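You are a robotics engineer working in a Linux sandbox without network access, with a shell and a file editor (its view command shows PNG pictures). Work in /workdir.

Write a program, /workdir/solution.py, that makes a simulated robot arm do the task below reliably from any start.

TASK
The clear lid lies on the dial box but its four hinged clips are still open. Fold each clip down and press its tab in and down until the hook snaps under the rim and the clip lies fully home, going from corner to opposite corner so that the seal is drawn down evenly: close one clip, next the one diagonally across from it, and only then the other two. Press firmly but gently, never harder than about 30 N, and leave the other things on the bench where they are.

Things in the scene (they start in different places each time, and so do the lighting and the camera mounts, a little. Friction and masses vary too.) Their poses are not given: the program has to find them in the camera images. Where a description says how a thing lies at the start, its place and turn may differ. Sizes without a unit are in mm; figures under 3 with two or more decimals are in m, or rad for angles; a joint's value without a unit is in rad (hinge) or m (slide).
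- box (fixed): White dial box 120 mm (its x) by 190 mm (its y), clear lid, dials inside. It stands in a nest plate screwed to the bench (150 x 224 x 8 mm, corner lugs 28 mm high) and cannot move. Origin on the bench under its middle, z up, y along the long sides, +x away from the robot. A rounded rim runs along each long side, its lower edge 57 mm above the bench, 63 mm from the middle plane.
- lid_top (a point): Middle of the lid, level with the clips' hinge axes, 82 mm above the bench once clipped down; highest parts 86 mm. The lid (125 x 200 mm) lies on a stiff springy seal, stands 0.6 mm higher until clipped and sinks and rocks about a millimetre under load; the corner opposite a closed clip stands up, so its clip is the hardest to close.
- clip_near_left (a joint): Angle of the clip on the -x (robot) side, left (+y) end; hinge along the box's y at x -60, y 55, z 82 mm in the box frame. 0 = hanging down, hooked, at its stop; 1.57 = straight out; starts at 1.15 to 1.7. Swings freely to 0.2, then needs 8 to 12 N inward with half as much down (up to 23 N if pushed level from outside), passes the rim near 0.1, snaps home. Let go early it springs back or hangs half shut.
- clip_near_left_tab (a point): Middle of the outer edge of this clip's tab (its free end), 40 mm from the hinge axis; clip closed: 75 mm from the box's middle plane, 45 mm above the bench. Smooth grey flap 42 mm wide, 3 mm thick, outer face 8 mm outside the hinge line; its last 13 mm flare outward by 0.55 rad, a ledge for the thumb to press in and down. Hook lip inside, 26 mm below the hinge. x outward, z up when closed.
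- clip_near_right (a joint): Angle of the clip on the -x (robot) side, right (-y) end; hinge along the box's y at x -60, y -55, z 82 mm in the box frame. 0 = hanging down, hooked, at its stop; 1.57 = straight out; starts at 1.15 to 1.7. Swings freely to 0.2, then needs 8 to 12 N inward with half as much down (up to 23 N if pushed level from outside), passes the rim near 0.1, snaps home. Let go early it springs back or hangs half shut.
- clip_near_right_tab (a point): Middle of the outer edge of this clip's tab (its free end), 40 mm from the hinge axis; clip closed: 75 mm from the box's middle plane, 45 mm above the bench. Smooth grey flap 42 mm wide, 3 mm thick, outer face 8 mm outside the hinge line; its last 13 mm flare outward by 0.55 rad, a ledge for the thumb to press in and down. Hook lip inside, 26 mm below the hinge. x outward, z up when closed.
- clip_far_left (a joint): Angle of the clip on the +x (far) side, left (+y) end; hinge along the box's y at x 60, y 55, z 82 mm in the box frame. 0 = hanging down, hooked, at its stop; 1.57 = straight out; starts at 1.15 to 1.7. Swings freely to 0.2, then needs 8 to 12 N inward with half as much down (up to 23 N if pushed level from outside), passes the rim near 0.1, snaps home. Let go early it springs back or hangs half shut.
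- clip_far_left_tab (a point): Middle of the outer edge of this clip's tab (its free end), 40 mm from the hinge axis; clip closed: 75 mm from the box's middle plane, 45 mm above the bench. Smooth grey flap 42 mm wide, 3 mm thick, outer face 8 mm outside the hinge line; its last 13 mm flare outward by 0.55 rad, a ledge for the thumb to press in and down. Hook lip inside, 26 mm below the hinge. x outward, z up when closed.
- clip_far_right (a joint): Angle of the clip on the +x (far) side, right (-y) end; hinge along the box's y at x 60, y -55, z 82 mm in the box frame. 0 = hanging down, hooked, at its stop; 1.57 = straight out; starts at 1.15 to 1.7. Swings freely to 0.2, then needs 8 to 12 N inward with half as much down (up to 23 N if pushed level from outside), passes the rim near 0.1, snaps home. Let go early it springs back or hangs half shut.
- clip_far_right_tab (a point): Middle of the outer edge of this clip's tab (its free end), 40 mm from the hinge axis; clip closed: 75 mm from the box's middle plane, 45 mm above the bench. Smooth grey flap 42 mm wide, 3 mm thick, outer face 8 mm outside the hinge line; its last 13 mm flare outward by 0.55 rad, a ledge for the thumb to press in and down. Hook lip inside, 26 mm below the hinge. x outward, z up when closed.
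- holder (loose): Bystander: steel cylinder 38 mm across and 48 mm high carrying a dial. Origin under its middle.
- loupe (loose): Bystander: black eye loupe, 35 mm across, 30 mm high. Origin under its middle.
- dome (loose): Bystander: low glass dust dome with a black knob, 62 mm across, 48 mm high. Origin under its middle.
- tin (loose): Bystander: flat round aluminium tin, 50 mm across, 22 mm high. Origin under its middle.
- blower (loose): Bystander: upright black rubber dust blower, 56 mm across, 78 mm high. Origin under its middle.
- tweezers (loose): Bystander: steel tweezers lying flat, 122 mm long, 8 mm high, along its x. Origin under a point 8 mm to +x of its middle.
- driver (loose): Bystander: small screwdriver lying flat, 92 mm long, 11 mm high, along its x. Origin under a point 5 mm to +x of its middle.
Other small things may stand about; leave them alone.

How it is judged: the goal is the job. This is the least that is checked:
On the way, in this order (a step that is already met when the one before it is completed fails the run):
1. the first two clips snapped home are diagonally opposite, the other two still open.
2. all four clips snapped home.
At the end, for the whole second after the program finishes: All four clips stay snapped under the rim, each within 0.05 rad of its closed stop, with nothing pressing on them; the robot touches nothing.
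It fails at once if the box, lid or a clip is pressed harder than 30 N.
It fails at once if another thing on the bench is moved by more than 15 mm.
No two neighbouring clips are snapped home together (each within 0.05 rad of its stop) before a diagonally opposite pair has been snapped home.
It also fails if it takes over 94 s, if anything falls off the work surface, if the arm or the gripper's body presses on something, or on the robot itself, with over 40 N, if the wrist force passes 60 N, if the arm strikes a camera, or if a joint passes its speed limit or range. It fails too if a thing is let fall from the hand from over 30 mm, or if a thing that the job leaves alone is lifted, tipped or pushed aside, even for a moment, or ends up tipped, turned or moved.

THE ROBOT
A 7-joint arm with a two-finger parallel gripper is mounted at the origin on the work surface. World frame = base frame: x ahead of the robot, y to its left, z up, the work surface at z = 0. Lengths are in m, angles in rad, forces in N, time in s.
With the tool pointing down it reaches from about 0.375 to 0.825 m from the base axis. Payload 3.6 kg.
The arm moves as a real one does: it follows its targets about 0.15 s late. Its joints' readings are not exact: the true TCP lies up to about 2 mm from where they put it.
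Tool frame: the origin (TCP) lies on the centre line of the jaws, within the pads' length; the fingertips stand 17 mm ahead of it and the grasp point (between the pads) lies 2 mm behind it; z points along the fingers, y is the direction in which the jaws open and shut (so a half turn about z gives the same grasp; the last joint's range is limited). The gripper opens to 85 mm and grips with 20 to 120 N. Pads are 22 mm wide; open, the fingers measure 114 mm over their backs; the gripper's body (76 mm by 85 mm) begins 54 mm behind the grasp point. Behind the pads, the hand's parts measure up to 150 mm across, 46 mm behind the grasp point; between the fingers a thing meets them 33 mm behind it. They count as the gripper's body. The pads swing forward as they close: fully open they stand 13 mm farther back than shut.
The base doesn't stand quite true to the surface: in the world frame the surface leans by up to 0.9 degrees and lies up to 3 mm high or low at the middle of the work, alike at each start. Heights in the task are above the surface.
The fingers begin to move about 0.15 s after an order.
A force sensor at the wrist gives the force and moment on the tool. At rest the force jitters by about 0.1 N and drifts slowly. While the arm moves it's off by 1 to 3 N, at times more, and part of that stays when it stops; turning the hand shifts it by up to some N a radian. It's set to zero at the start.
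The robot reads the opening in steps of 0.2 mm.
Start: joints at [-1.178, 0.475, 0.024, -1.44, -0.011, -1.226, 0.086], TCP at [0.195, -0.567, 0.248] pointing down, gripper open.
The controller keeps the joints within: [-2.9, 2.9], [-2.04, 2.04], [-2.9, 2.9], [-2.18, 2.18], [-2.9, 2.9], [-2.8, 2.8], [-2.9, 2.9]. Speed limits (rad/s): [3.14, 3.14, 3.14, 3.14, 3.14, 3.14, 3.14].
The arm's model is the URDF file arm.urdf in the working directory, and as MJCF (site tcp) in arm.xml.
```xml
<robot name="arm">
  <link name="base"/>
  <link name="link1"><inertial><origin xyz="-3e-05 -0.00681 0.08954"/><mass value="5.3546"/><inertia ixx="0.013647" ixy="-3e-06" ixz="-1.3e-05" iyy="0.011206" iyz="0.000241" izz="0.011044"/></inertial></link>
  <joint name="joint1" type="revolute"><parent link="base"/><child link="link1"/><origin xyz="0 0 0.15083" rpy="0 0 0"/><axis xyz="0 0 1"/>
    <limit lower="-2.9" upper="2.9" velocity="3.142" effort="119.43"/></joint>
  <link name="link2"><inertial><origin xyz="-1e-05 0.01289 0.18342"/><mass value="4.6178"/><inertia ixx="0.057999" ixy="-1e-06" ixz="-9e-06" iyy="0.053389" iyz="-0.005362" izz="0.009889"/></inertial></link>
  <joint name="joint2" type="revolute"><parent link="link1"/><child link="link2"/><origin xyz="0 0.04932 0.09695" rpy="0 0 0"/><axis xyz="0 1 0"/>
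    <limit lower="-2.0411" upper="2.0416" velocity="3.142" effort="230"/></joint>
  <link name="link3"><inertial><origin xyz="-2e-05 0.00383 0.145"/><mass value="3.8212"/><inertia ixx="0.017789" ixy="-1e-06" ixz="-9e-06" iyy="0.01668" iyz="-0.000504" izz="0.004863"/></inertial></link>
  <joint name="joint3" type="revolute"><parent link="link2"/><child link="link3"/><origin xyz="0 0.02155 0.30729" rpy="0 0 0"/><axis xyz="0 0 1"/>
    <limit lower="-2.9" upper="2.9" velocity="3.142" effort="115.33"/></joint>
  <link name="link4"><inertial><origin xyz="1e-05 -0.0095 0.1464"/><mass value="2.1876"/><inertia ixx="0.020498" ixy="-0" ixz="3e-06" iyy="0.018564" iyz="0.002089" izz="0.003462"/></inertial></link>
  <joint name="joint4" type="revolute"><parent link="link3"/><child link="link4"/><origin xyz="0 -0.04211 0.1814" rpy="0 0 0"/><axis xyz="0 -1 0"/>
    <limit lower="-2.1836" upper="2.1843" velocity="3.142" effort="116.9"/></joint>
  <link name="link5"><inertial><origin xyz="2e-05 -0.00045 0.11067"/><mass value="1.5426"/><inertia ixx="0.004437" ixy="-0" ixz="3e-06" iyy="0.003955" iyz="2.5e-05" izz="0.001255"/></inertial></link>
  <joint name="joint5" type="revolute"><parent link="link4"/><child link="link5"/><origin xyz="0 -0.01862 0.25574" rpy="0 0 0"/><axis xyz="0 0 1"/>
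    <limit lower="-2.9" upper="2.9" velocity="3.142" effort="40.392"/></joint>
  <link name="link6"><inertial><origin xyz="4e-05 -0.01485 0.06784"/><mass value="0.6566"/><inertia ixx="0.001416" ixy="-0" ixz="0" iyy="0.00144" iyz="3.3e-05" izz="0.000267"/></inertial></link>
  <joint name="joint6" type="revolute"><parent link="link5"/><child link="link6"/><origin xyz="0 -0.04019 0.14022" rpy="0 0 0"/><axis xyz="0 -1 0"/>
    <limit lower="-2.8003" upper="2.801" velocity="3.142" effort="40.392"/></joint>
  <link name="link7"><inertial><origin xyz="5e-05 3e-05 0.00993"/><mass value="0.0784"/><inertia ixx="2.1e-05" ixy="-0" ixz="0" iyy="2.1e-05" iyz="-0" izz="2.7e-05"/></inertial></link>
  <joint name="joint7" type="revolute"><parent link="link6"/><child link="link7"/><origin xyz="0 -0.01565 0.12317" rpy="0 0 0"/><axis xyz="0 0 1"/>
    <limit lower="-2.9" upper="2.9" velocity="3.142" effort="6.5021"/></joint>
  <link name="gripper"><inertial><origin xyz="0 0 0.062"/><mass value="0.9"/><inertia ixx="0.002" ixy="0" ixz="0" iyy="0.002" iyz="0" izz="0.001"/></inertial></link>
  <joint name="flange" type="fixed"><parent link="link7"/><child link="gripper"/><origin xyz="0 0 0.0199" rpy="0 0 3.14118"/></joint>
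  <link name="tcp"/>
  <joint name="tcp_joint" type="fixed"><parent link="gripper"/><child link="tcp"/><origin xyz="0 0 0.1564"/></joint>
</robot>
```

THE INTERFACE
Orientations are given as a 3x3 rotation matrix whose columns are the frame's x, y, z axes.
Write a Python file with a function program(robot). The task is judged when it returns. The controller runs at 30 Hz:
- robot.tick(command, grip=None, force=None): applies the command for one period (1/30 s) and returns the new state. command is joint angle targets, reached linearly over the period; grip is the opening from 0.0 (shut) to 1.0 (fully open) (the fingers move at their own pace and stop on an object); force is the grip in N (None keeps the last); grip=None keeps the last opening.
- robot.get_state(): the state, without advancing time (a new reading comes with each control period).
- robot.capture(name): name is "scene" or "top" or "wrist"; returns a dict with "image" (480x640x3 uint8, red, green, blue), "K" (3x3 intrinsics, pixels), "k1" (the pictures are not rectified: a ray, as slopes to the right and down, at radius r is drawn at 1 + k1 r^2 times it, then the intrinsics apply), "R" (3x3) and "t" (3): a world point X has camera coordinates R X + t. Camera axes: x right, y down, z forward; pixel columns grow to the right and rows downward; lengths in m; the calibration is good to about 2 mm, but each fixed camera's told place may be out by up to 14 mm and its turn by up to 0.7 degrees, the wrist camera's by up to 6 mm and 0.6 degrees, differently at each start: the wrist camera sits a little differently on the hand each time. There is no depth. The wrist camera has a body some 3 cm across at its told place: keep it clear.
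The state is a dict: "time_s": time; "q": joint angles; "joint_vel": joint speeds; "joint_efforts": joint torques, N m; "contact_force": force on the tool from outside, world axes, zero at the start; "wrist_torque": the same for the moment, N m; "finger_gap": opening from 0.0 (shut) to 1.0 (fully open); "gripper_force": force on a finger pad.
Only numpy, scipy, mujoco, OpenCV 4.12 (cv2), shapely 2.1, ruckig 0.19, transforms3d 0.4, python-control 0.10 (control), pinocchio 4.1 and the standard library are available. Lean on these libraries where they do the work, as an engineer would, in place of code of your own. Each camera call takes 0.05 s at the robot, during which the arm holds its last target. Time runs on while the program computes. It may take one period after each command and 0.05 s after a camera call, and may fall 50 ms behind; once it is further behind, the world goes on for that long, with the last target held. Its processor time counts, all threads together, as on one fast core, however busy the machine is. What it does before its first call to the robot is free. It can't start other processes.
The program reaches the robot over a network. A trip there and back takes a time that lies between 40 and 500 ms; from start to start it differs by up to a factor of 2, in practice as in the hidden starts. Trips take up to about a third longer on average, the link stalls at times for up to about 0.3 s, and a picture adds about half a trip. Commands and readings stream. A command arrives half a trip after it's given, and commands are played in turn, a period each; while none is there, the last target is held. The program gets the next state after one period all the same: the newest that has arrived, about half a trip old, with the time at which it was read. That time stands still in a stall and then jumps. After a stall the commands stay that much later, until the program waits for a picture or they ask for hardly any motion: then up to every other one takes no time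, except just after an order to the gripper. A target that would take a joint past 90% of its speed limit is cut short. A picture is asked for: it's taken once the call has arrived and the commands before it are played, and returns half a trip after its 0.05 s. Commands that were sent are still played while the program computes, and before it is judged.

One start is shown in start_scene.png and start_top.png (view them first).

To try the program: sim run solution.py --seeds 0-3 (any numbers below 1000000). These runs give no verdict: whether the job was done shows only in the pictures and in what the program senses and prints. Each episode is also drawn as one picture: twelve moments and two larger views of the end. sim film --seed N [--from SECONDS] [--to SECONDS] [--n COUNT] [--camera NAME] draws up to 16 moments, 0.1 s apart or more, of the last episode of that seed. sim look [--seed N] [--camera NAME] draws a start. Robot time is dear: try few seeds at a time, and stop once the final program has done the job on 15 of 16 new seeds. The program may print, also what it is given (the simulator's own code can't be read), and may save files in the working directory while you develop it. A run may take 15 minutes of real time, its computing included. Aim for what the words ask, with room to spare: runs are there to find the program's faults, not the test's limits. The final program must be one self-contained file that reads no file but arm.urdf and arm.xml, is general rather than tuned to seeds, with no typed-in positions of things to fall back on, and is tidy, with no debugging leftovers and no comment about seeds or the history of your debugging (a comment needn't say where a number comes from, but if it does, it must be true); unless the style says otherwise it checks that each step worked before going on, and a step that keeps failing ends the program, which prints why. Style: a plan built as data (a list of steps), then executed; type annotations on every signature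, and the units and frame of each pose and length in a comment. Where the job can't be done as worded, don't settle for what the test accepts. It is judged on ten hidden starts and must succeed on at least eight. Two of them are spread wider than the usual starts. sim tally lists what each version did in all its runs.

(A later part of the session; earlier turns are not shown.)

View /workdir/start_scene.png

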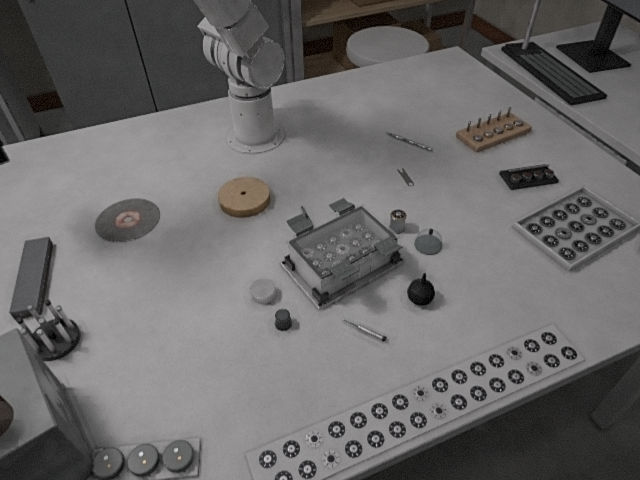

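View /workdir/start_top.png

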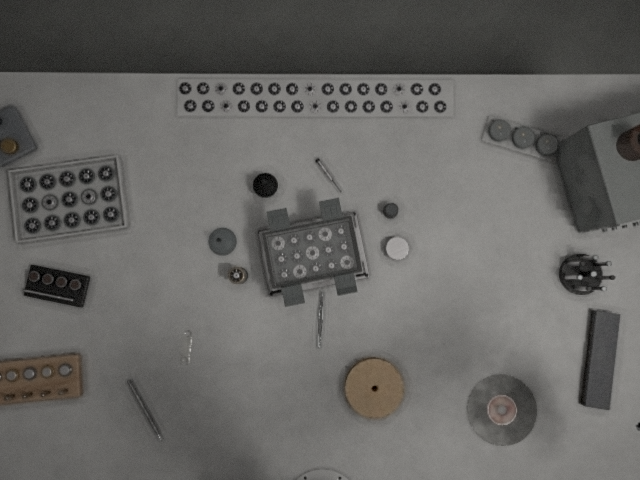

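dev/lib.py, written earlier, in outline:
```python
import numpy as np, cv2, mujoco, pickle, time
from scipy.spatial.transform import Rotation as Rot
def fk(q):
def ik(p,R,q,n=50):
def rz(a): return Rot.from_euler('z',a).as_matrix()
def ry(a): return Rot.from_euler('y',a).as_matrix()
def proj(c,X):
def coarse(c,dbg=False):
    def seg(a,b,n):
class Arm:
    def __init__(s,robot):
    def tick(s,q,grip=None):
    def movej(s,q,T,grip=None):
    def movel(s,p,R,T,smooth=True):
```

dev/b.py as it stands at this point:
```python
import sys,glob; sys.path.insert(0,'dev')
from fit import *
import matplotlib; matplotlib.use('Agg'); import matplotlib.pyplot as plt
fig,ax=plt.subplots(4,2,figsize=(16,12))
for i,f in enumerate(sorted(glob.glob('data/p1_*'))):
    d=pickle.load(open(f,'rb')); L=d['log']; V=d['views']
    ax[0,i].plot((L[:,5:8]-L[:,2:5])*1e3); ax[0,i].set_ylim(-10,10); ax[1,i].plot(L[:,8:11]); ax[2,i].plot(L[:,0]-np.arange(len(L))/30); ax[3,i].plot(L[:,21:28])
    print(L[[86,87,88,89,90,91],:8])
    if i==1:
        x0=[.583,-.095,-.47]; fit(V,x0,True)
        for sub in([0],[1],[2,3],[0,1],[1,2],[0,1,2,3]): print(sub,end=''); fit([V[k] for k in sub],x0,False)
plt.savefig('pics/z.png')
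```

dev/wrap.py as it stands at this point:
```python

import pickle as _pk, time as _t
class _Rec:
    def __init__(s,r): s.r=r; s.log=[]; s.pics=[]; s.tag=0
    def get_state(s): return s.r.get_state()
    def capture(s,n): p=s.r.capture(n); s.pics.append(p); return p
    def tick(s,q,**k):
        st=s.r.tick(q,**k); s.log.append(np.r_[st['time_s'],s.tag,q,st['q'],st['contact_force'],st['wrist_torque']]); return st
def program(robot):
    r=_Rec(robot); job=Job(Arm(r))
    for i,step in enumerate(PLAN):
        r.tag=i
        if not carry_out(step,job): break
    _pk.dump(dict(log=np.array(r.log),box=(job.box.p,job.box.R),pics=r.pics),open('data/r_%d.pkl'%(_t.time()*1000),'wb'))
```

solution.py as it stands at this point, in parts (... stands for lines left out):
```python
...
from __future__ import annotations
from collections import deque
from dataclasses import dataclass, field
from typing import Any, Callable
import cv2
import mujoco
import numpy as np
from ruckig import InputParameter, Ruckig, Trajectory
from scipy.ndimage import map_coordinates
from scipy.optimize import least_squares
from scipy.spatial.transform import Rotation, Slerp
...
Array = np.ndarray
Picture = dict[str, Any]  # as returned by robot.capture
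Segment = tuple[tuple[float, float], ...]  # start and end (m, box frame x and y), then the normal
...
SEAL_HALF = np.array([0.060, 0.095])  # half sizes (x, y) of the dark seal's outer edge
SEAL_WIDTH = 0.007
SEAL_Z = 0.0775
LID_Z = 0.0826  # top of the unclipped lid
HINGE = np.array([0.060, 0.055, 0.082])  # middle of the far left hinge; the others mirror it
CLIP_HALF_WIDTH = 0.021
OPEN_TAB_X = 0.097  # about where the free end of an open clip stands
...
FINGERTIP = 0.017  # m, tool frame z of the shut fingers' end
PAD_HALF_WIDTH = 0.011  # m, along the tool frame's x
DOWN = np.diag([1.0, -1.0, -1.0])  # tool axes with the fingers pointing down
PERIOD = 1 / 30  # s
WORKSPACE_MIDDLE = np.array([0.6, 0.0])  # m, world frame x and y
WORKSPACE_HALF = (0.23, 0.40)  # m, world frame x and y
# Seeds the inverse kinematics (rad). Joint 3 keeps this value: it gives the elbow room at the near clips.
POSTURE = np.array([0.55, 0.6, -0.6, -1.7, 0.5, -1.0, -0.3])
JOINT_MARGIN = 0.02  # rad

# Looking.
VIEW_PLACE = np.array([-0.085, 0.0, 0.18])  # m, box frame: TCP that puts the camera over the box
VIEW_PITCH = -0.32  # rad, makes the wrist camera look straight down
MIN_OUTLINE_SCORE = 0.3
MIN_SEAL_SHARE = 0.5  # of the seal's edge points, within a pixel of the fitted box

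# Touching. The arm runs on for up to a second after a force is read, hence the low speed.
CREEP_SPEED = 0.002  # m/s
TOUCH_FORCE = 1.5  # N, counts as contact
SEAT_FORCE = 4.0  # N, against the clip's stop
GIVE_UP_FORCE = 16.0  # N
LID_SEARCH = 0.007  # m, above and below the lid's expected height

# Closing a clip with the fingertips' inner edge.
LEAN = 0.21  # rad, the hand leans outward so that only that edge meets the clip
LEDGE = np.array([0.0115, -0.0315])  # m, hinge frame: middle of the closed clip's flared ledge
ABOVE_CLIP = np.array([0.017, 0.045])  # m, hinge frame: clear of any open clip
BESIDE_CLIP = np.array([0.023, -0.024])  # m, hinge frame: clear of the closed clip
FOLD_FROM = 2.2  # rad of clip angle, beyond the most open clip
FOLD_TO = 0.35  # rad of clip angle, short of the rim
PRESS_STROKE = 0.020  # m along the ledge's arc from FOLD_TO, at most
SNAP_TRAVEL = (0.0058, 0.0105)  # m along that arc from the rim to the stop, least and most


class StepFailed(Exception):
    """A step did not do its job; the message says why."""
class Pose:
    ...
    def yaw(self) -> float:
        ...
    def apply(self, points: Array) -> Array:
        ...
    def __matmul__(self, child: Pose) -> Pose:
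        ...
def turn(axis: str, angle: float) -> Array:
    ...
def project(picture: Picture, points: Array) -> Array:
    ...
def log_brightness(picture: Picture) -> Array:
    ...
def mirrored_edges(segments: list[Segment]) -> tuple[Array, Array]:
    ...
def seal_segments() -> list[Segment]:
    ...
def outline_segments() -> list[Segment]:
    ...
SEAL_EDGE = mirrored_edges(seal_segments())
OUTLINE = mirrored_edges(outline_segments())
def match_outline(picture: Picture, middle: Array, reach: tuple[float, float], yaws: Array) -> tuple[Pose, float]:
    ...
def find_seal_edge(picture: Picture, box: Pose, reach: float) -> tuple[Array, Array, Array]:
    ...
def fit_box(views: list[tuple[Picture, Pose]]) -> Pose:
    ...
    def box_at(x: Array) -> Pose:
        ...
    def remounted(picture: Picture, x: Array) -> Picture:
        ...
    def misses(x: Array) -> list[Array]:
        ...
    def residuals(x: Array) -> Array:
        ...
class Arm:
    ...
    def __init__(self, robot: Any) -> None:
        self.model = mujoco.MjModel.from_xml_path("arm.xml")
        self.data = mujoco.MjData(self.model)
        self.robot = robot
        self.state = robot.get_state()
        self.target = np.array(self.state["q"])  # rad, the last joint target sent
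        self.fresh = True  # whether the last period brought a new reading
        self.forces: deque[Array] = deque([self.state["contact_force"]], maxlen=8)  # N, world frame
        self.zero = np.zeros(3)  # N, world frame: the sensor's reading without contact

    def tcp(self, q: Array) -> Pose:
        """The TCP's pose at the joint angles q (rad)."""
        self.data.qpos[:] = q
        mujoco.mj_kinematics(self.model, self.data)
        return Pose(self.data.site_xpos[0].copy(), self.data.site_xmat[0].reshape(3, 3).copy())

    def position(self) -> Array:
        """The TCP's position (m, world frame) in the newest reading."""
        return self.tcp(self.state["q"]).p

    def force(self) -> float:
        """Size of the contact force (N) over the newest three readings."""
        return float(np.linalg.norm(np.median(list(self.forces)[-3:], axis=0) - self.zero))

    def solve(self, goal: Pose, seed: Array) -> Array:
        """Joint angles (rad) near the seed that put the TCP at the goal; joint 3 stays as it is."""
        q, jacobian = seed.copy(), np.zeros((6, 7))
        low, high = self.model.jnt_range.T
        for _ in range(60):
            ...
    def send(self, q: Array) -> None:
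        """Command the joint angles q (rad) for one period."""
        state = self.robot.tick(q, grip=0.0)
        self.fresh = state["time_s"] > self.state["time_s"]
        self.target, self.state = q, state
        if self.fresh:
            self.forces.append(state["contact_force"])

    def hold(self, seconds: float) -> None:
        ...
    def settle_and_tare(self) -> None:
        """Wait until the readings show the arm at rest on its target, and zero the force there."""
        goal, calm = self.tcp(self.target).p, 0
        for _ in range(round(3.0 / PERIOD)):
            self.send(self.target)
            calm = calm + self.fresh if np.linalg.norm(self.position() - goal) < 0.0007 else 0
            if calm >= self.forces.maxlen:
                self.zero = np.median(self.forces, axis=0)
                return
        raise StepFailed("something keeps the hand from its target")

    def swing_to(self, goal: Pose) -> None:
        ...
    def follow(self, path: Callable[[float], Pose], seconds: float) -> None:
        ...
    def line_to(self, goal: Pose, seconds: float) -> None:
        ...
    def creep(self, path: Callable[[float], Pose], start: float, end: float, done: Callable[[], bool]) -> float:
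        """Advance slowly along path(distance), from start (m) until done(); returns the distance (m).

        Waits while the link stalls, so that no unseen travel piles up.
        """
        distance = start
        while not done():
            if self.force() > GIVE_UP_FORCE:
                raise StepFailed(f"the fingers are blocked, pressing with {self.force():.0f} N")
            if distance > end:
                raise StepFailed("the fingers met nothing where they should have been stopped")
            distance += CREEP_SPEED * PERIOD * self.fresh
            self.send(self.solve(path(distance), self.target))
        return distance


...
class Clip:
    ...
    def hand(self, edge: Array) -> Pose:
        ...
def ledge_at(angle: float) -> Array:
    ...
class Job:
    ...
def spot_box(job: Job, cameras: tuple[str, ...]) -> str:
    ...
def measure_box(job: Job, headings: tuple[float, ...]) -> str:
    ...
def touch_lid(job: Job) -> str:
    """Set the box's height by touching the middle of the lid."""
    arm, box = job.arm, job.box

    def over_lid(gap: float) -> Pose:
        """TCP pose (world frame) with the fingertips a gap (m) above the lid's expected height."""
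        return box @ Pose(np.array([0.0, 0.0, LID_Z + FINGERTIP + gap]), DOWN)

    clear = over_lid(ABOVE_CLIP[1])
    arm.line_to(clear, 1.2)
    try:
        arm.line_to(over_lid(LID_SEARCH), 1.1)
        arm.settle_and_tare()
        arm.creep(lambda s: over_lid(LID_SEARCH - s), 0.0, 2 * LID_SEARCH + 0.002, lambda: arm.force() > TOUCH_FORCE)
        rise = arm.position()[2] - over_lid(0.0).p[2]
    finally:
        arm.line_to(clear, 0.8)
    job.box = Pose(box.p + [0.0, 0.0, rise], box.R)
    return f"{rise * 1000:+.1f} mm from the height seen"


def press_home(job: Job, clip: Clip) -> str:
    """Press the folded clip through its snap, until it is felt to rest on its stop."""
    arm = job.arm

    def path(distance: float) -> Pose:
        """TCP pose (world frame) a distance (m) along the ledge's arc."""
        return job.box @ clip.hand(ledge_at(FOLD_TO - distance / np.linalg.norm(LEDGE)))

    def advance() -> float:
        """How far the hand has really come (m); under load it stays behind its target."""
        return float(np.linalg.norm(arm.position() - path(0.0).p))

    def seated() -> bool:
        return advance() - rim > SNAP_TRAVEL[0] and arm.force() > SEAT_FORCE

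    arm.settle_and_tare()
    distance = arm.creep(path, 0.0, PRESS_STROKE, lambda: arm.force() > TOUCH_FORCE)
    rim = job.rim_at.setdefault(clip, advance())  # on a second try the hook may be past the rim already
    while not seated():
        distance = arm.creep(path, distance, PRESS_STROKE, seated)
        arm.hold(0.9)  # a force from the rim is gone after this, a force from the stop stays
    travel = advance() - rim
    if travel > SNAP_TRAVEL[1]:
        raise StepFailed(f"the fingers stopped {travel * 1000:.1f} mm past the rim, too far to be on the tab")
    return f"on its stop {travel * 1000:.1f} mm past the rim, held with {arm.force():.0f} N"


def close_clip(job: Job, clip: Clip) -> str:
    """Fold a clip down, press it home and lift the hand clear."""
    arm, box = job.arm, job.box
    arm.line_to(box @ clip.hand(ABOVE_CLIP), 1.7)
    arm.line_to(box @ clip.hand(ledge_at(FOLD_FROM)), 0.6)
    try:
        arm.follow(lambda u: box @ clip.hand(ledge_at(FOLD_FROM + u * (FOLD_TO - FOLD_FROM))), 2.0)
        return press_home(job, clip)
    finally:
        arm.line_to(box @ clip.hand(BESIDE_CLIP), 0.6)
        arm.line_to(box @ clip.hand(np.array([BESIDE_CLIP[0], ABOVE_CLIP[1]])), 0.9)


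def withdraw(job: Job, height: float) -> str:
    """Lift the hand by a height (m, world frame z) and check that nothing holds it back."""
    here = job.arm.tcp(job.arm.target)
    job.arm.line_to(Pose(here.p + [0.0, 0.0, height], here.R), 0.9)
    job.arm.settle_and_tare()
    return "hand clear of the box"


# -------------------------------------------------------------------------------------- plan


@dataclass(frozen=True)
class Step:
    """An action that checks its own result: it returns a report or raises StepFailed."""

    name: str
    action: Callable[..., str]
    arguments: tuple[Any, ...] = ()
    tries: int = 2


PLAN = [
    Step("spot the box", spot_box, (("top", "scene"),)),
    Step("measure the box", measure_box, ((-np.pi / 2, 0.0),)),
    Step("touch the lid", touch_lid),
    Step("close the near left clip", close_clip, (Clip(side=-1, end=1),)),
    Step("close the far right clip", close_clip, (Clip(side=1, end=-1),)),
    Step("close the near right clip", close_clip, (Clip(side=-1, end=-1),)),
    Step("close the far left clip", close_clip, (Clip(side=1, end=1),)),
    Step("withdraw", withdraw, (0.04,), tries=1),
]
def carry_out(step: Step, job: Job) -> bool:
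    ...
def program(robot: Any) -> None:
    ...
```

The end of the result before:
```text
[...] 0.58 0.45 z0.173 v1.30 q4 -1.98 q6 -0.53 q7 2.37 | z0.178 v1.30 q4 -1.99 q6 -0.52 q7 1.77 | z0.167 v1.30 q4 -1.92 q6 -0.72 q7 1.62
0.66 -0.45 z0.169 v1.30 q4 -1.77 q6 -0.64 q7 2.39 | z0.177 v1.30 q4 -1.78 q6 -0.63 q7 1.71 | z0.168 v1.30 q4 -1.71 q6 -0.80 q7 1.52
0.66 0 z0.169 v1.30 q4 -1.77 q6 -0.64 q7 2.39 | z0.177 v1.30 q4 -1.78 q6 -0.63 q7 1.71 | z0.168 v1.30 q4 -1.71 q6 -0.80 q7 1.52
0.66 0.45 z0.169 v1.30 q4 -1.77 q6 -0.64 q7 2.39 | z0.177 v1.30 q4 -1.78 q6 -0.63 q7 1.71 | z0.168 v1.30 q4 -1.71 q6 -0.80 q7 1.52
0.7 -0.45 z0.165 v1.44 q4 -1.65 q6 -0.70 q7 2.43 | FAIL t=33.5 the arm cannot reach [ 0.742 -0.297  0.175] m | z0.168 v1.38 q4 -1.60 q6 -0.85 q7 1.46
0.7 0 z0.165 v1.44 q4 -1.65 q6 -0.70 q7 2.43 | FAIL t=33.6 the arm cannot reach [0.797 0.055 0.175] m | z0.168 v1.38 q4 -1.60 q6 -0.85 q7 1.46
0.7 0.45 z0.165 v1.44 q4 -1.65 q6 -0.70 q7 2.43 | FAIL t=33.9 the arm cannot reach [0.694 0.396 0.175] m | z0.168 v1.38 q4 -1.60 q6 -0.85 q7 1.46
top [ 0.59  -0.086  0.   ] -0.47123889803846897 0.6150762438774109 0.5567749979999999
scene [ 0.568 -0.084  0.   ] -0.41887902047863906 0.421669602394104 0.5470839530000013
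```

```bash
cd /workdir; cat solution.py dev/wrap.py > dev/logged.py; sim run dev/logged.py --seeds 2-4
cat > dev/pl2.py <<'E'
import sys,glob; sys.path.insert(0,'dev')
from lib import *
import matplotlib; matplotlib.use('Agg'); import matplotlib.pyplot as plt
n=int(sys.argv[1]); fs=sorted(glob.glob('data/r_*'))[-n:]
fig,ax=plt.subplots(n,4,figsize=(20,3.3*n),squeeze=False)
for row,f in enumerate(fs):
    d=pickle.load(open(f,'rb')); L=d['log']; bp,bR=d['box']
    def tip(q,sx):
        p,R=fk(q); return (p+R@[-sx*.011,0,.017]-bp)@bR*1e3
    for c,sx in enumerate([-1,1,-1,1]):
        l=L[L[:,1]==3+c]
        if not len(l): continue
        Mm=np.array([tip(q,sx) for q in l[:,9:16]]); k=np.where((Mm[:,2]<57.5)&(Mm[:,0]*sx<83))[0]
        F=(l[k,16:19]-np.median(l[k[8:20],16:19],0))@bR*[sx,1,1]
        ax[row,c].plot(Mm[k,0]*sx,F,'.-',ms=2); ax[row,c].grid(); ax[row,c].set_xlim(66,83); ax[row,c].set_title('%s zmin %.1f'%(bp[:2].round(3),Mm[k,2].min()))
plt.tight_layout(); plt.savefig('pics/z.png',dpi=90)
E
python dev/pl2.py 3
```

View /workdir/pics/z.png

```text
seed 2: ran (80.48 s, 0.39 s of it while the program computed)
  peaks (forces smoothed over 0.04 s; joint_speed as a share of its limit): {'wrist_N': 12.86, 'joint_speed': 0.42}
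  printed:
    spot the box: top camera, outline score 0.66
    measure the box: at [ 0.6089 -0.0473] m, turned -0.087 rad
    touch the lid: -0.3 mm from the height seen
    close the near left clip: on its stop 7.8 mm past the rim, held with 13 N
    close the far right clip: on its stop 7.7 mm past the rim, held with 8 N
    close the near right clip: on its stop 7.2 mm past the rim, held with 13 N
    close the far left clip: on its stop 7.3 mm past the rim, held with 9 N
    withdraw: hand clear of the box
seed 3: ran (82.21 s, 0.27 s of it while the program computed)
  peaks (forces smoothed over 0.04 s; joint_speed as a share of its limit): {'wrist_N': 12.95, 'joint_speed': 0.42}
  printed:
    spot the box: top camera, outline score 0.56
    measure the box: at [0.5628 0.0191] m, turned 0.134 rad
    touch the lid: -3.1 mm from the height seen
    close the near left clip: on its stop 7.7 mm past the rim, held with 13 N
    close the far right clip: on its stop 7.9 mm past the rim, held with 8 N
    close the near right clip: on its stop 6.9 mm past the rim, held with 10 N
    close the far left clip: on its stop 7.2 mm past the rim, held with 9 N
    withdraw: hand clear of the box
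seed 4: ran (81.38 s, 0.52 s of it while the program computed)
  peaks (forces smoothed over 0.04 s; joint_speed as a share of its limit): {'wrist_N': 12.52, 'joint_speed': 0.42}
  printed:
    spot the box: top camera, outline score 0.60
    measure the box: at [0.5412 0.1135] m, turned -0.105 rad
    touch the lid: -0.3 mm from the height seen
    close the near left clip: on its stop 7.7 mm past the rim, held with 12 N
    close the far right clip: on its stop 7.7 mm past the rim, held with 8 N
    close the near right clip: on its stop 7.1 mm past the rim, held with 12 N
    close the far left clip: on its stop 7.1 mm past the rim, held with 8 N
    withdraw: hand clear of the box
seed 2 drawn, picture: /workdir/pics/film_7_2.png
seed 3 drawn, picture: /workdir/pics/film_7_3.png
seed 4 drawn, picture: /workdir/pics/film_7_4.png
3 run
```

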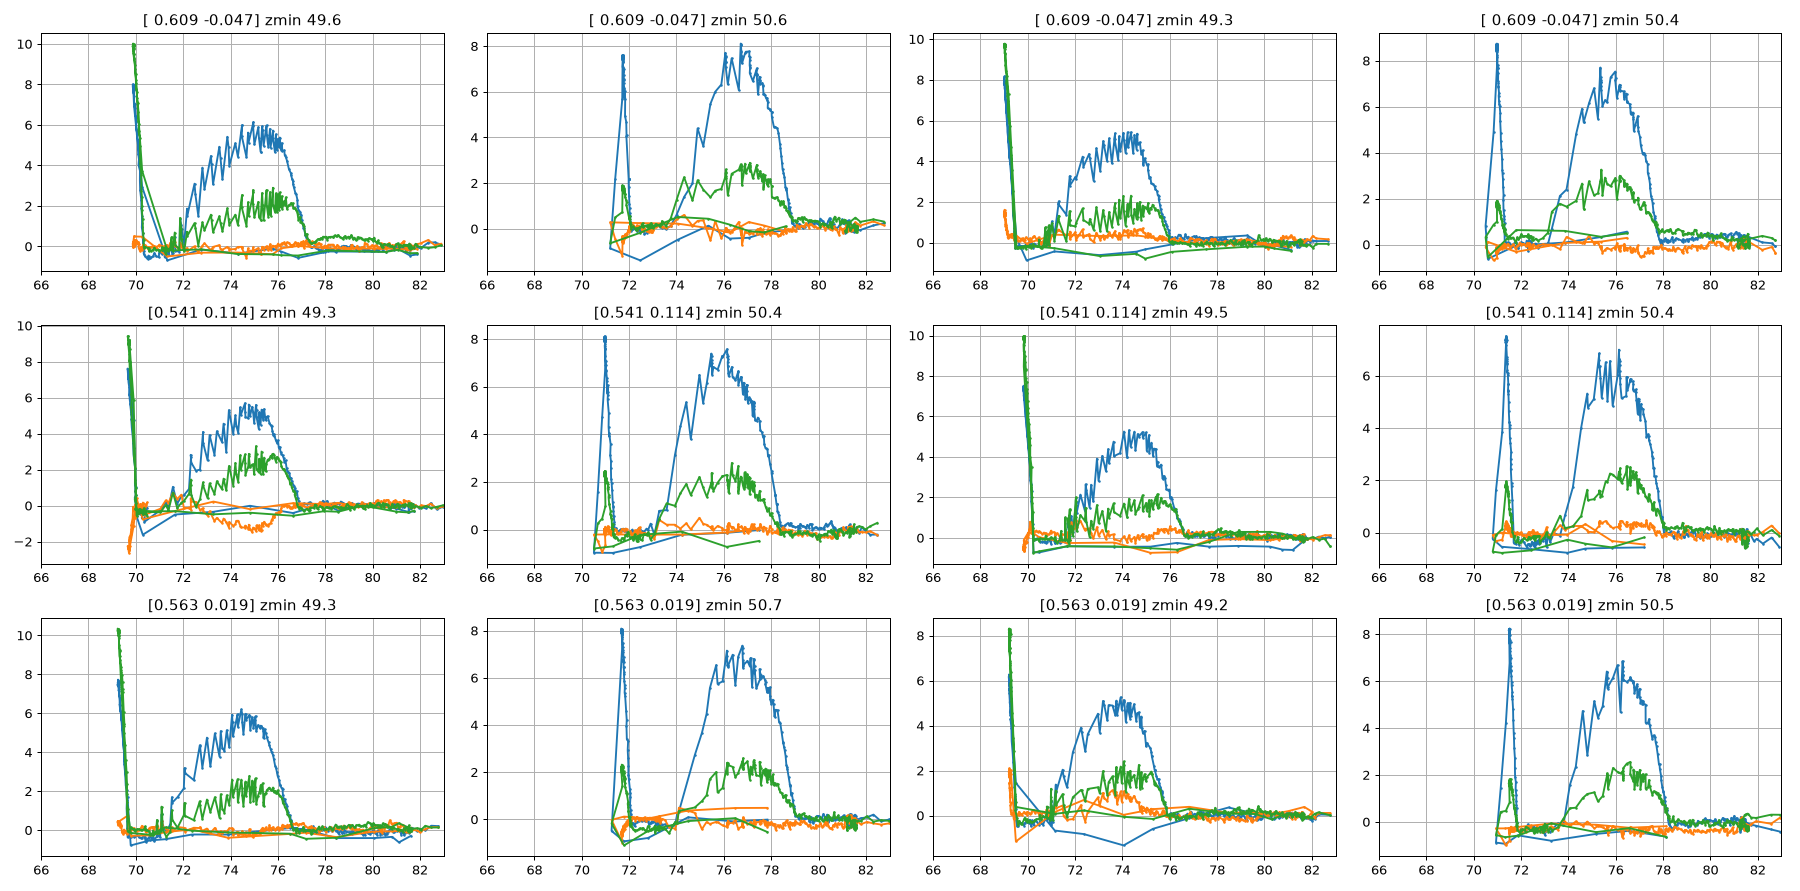

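```bash
cd /workdir; python - <<'E'
import pickle,glob,numpy as np
np.set_printoptions(precision=2,suppress=True,linewidth=160)
for f in sorted(glob.glob('data/r_*')):
    L=pickle.load(open(f,'rb'))['log']; dt=np.diff(L[:,0])
    print(np.array([L[L[:,1]==k,0][-1] for k in range(1,8)]),'stale',(dt<=0).mean().round(3),'gaps',np.sort(dt)[-7:])
    l=L[L[:,1]==4]; v=np.linalg.norm(np.diff(l[:,2:9],axis=0),axis=1); print(''.join('.' if x<1e-7 else ('c' if x<4e-4 else 'M') for x in v))
E
```

View /workdir/pics/film_7_4.png

```text
[ 7.08 16.37 31.52 46.42 61.83 76.91 78.67] stale 0.031 gaps [0.13 0.17 0.17 0.18 0.22 0.82 0.83]
MMMMMMMMMMMMMMMMMMMMMMMMMMMMMMMMMMMMMMMMMMMMMMMMMcccMMMMMMMMMMMMMMcccccMMMMMMMMMMMMMMMMMMMMMMMMMMMMMMMMMMMMMMMMMMMMMMMMMMMMMMccc..................................ccccccccccccccc.ccccc.....cccccc.ccccccccccccccccccccccccccccccccccccccccccccccccccccccccccccccccccccccc.cccccccccccccccccccccccccccccccccccccc.cccccccccccccccccccccccccccc.ccccccccccccccccccccccccccccccccc.....c...........................cMMMMMMMMMMMMMMMMccMMMMMMMMMMMMMMMMMMMMMMMMMc
[ 7.29 16.57 31.88 46.92 61.99 77.72 79.56] stale 0.021 gaps [0.12 0.12 0.13 0.2  0.22 0.94 0.97]
MMMMMMMMMMMMMMMMMMMMMMMMMMMMMMMMMMMMMMMMMMMMMMMMMcccMMMMMMMMMMMMMMccccccMMMMMMMMMMMMMMMMMMMMMMMMMMMMMMMMMMMMMMMMMMMMMMMMMMMMcccc......................cc.ccccccccc.....cccccccccccccccccccccccccccccccccccccccccccccccccccccccccccccccccccccccc.cccccc.cc...ccccccccccccccccccccccccccccccc.cccccccccccccccccccccccccccccccccccccccccc.ccccccccccccccccccccc.ccccccccccccccccccccccccccccc...........................cMMMMMMMMMMMMMMMMccMMMMMMMMMMMMMMMMMMMMMMMMMc
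[ 7.14 17.73 33.02 47.96 63.5  78.63 80.39] stale 0.012 gaps [0.08 0.08 0.08 0.08 0.08 0.78 0.85]
MMMMMMMMMMMMMMMMMMMMMMMMMMMMMMMMMMMMMMMMMMMMMMMMMcccMMMMMMMMMMMMMMccccccMMMMMMMMMMMMMMMMMMMMMMMMMMMMMMMMMMMMMMMMMMMMMMMMMMMMMccc..........................................cccccccccc.cccccccccccccccccccccccccccccccccccccccccccccccccccccccc.cccccccccccccccccccccccccccccccccccccccccccccccccccccccccccccccccccccccccccccccccccccccccccccccccccccccccccccccccccccccccccccccccccccccc...........................cMMMMMMMMMMMMMMMMccMMMMMMMMMMMMMMMMMMMMMMMMMc
```

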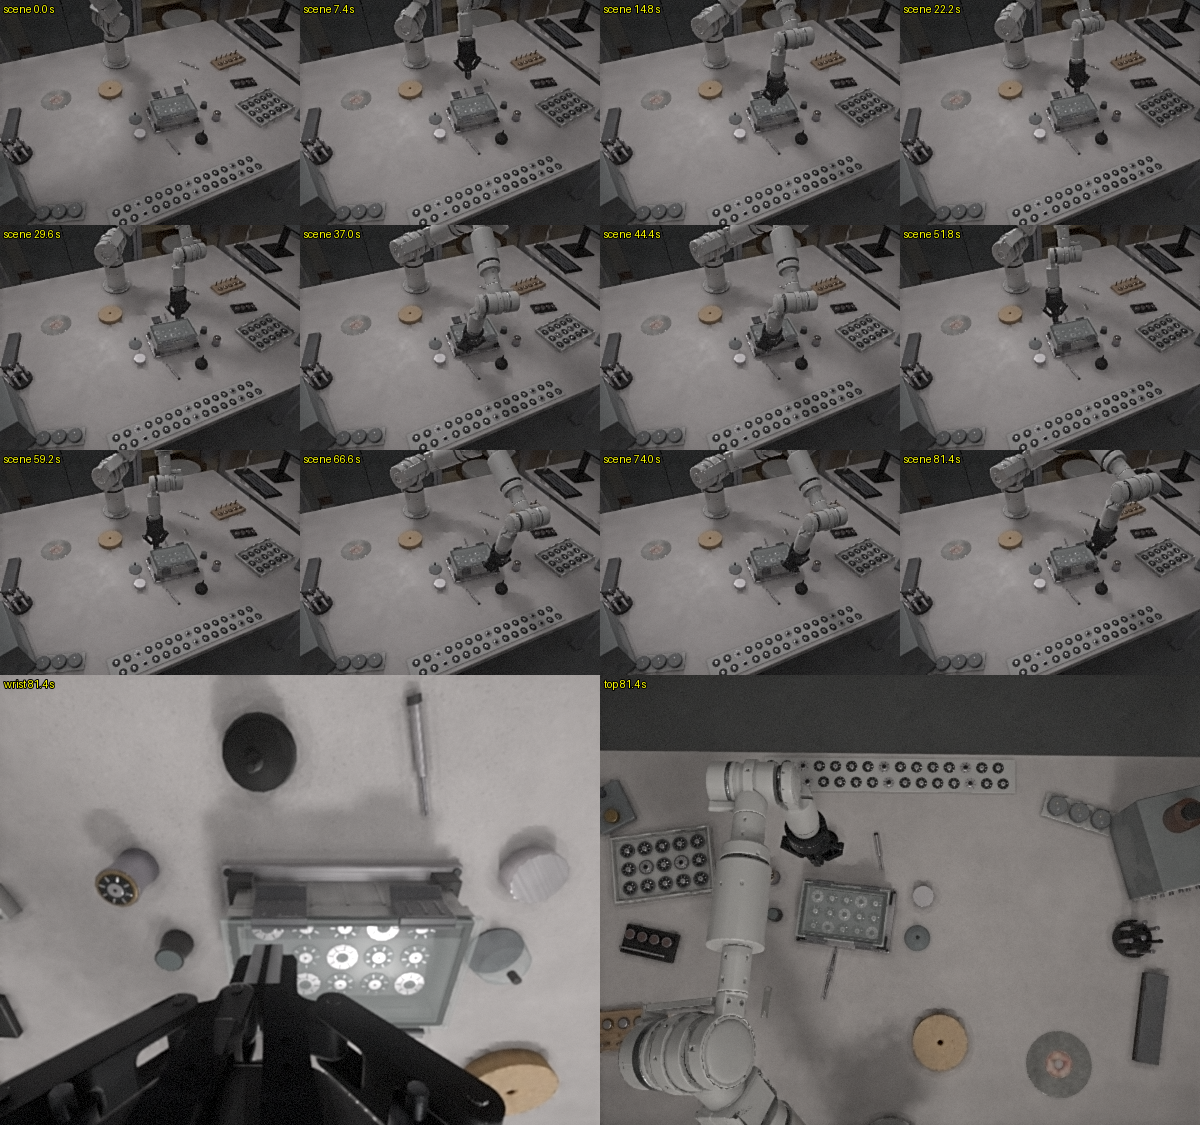

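```bash
cd /workdir; python - <<'E'
s=open('solution.py').read()
def rep(a,b):
    global s
    assert s.count(a)==1,a
    s=s.replace(a,b)
rep('POSTURE = np.array([0.55, 0.6, -0.6, -1.7, 0.5, -1.0, -0.3])','POSTURE = np.array([0.65, 0.7, -0.75, -1.7, 0.6, -1.0, -0.4])')
rep('''hence the low speed.
CREEP_SPEED = 0.002  # m/s
TOUCH_FORCE = 1.5  # N, counts as contact
SEAT_FORCE = 4.0  # N, against the clip's stop
GIVE_UP_FORCE = 16.0  # N
''','''hence the low speeds.
TOUCH_FORCE = 3.0  # N, counts as contact
GIVE_UP_FORCE = 16.0  # N
CREEP_FORCES = (8.0, GIVE_UP_FORCE)  # N, between which the creep slows down
CREEP_SPEEDS = (0.0026, 0.0005)  # m/s, at those forces
FORCE_WINDOW = 3  # readings, whose median is taken as the force
''')
rep('FOLD_TO = 0.35','FOLD_TO = 0.37')
rep('''        self.state = robot.get_state()
        self.target = np.array(self.state["q"])  # rad, the last joint target sent
        self.fresh = True  # whether the last period brought a new reading
        self.forces: deque[Array] = deque([self.state["contact_force"]], maxlen=8)  # N, world frame
''','''        self.readings: deque[dict[str, Any]] = deque([robot.get_state()], maxlen=8)  # newest first
        self.target = np.array(self.readings[0]["q"])  # rad, the last joint target sent
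        self.fresh = True  # whether the last period brought a new reading
''')
rep('''    def position(self) -> Array:
        """The TCP's position (m, world frame) in the newest reading."""
        return self.tcp(self.state["q"]).p

    def force(self) -> float:
        """Size of the contact force (N) over the newest three readings."""
        return float(np.linalg.norm(np.median(list(self.forces)[-3:], axis=0) - self.zero))
''','''    def position(self, age: int = 0) -> Array:
        """The TCP's position (m, world frame) as read a number of readings ago."""
        return self.tcp(self.readings[age]["q"]).p

    def sensed(self, count: int) -> Array:
        """Median of the newest count force readings (N, world frame)."""
        return np.median([reading["contact_force"] for reading in self.readings][:count], axis=0)

    def force(self) -> float:
        """Size of the contact force (N)."""
        return float(np.linalg.norm(self.sensed(FORCE_WINDOW) - self.zero))

    def touching(self) -> bool:
        return self.force() > TOUCH_FORCE
''')
rep('''        self.fresh = state["time_s"] > self.state["time_s"]
        self.target, self.state = q, state
        if self.fresh:
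            self.forces.append(state["contact_force"])
''','''        self.target, self.fresh = q, state["time_s"] > self.readings[0]["time_s"]
        if self.fresh:
            self.readings.appendleft(state)
''')
rep('''            if calm >= self.forces.maxlen:
                self.zero = np.median(self.forces, axis=0)''','''            if calm >= self.readings.maxlen:
                self.zero = self.sensed(calm)''')
rep('distance += CREEP_SPEED * PERIOD * self.fresh','distance += np.interp(self.force(), CREEP_FORCES, CREEP_SPEEDS) * PERIOD * self.fresh')
rep('''    arm.line_to(clear, 1.2)
    try:
        arm.line_to(over_lid(LID_SEARCH), 1.1)''','''    arm.line_to(clear, 1.1)
    try:
        arm.line_to(over_lid(LID_SEARCH), 0.9)''')
rep('lambda: arm.force() > TOUCH_FORCE)\n        rise','arm.touching)\n        rise')
rep('arm.line_to(clear, 0.8)','arm.line_to(clear, 0.6)')
rep('''    def advance() -> float:
        """How far the hand has really come (m); under load it stays behind its target."""
        return float(np.linalg.norm(arm.position() - path(0.0).p))''','''    def advance(age: int = 0) -> float:
        """How far the hand had come (m) age readings ago; under load it stays behind its target."""
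        return float(np.linalg.norm(arm.position(age) - path(0.0).p))''')
rep('and arm.force() > SEAT_FORCE','and arm.touching()')
rep('''PRESS_STROKE, lambda: arm.force() > TOUCH_FORCE)
    rim = job.rim_at.setdefault(clip, advance())  # on a second try the hook may be past the rim already
    while not seated():
        distance = arm.creep(path, distance, PRESS_STROKE, seated)
        arm.hold(0.9)  # a force from the rim is gone after this, a force from the stop stays
''','''PRESS_STROKE, arm.touching)
    # A second try keeps the first one's rim: by then the hook may be past it already.
    rim = job.rim_at.setdefault(clip, advance(FORCE_WINDOW - 1))
    while True:
        distance = arm.creep(path, distance, PRESS_STROKE, seated)
        arm.hold(0.8)  # a force from the snap dies away in this time, a force from the stop stays
        if seated():
            break
''')
rep('ABOVE_CLIP), 1.7)','ABOVE_CLIP), 1.4)')
rep('ledge_at(FOLD_FROM)), 0.6)','ledge_at(FOLD_FROM)), 0.45)')
rep('FOLD_FROM))), 2.0)','FOLD_FROM))), 1.8)')
rep('BESIDE_CLIP), 0.6)','BESIDE_CLIP), 0.5)')
rep('ABOVE_CLIP[1]])), 0.9)','ABOVE_CLIP[1]])), 0.8)')
rep('''def withdraw(job: Job, height: float) -> str:
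    """Lift the hand by a height (m, world frame z) and check that nothing holds it back."""
    here = job.arm.tcp(job.arm.target)
    job.arm.line_to(Pose(here.p + [0.0, 0.0, height], here.R), 0.9)
    job.arm.settle_and_tare()
    return "hand clear of the box"
''','''def come_to_rest(job: Job) -> str:
    """Wait until the hand has arrived above the box."""
    job.arm.settle_and_tare()
    return "hand clear of the box"
''')
rep('Step("withdraw", withdraw, (0.04,), tries=1)','Step("come to rest", come_to_rest, tries=1)')
open('solution.py','w').write(s)
E
python dev/reach.py | cut -c1-150 | awk 'NR%3==2'
cat solution.py dev/wrap.py > dev/logged.py; sed -i 's/enumerate(PLAN)/enumerate(PLAN+[PLAN[3+int(job.arm.target[0]*1e5)%2]])/' dev/logged.py; sim run dev/logged.py --seeds 10-12
sed -i 's/plt.subplots(n,4/plt.subplots(n,5/; s/for c,sx in enumerate(\[-1,1,-1,1\]):/for c,sx in enumerate([-1,1,-1,1,0]):/; s/l=L\[L\[:,1\]==3+c\]/l=L[L[:,1]==(3+c if sx else 8)]; sx=sx or (len(l) and np.sign(tip(l[-1,9:16],0)[0]))/' dev/pl2.py; python dev/pl2.py 3
```

View /workdir/pics/z.png

```text
0.48 0 FAIL t=19.0 the arm cannot reach [0.376 0.028 0.13 ] m | FAIL t=2.5 the arm cannot reach [0.395 0.    0.18 ] m | z0.166 v1.30 q4 -2.14 q6 -0.66
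0.52 0 z0.177 v1.30 q4 -2.10 q6 -0.50 q7 2.30 | z0.180 v1.30 q4 -2.10 q6 -0.50 q7 1.72 | z0.167 v1.30 q4 -2.04 q6 -0.68 q7 1.79
0.58 0 z0.174 v1.30 q4 -1.94 q6 -0.59 q7 2.30 | z0.179 v1.30 q4 -1.95 q6 -0.59 q7 1.67 | z0.167 v1.30 q4 -1.90 q6 -0.73 q7 1.71
0.66 0 z0.171 v1.50 q4 -1.73 q6 -0.70 q7 2.34 | z0.177 v1.55 q4 -1.74 q6 -0.70 q7 1.63 | z0.168 v1.43 q4 -1.69 q6 -0.82 q7 1.59
0.7 0 z0.168 v1.73 q4 -1.62 q6 -0.76 q7 2.40 | z0.176 v1.85 q4 -1.63 q6 -0.76 q7 1.62 | z0.168 v1.67 q4 -1.58 q6 -0.88 q7 1.54
scene [ 0.568 -0.084  0.   ] -0.41887902047863906 0.421669602394104 0.5674550099999998
seed 10: ran (80.82 s, 0.48 s of it while the program computed)
  peaks (forces smoothed over 0.04 s; joint_speed as a share of its limit): {'wrist_N': 14.69, 'joint_speed': 0.42}
  printed:
    spot the box: top camera, outline score 0.57
    measure the box: at [ 0.5429 -0.1467] m, turned -0.400 rad
    touch the lid: +0.4 mm from the height seen
    close the near left clip: on its stop 7.6 mm past the rim, held with 14 N
    close the far right clip: on its stop 7.8 mm past the rim, held with 9 N
    close the near right clip: on its stop 6.8 mm past the rim, held with 13 N
    close the far left clip: on its stop 7.1 mm past the rim, held with 9 N
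    come to rest: hand clear of the box
    close the far right clip: on its stop 7.7 mm past the rim, held with 9 N
seed 11: ran (79.47 s, 0.68 s of it while the program computed)
  peaks (forces smoothed over 0.04 s; joint_speed as a share of its limit): {'wrist_N': 9.82, 'joint_speed': 0.42}
  printed:
    spot the box: top camera, outline score 0.72
    measure the box: at [ 0.5717 -0.033 ] m, turned -0.742 rad
    touch the lid: -0.0 mm from the height seen
    close the near left clip: on its stop 7.3 mm past the rim, held with 9 N
    close the far right clip: on its stop 7.5 mm past the rim, held with 8 N
    close the near right clip: on its stop 6.4 mm past the rim, held with 8 N
    close the far left clip: on its stop 7.2 mm past the rim, held with 8 N
    come to rest: hand clear of the box
    close the far right clip: on its stop 7.4 mm past the rim, held with 8 N
seed 12: ran (84.1 s, 0.56 s of it while the program computed)
  peaks (forces smoothed over 0.04 s; joint_speed as a share of its limit): {'wrist_N': 14.74, 'joint_speed': 0.44}
  printed:
    spot the box: top camera, outline score 0.70
    measure the box: at [0.5867 0.1187] m, turned -0.008 rad
    touch the lid: -4.1 mm from the height seen
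    close the near left clip: on its stop 7.5 mm past the rim, held with 14 N
    close the far right clip: on its stop 7.7 mm past the rim, held with 10 N
    close the near right clip: on its stop 6.6 mm past the rim, held with 13 N
    close the far left clip: on its stop 7.2 mm past the rim, held with 10 N
    come to rest: hand clear of the box
    close the near left clip: on its stop 7.3 mm past the rim, held with 13 N
seed 10 drawn, picture: /workdir/pics/film_10_10.png
seed 11 drawn, picture: /workdir/pics/film_10_11.png
seed 12 drawn, picture: /workdir/pics/film_10_12.png
3 run
```

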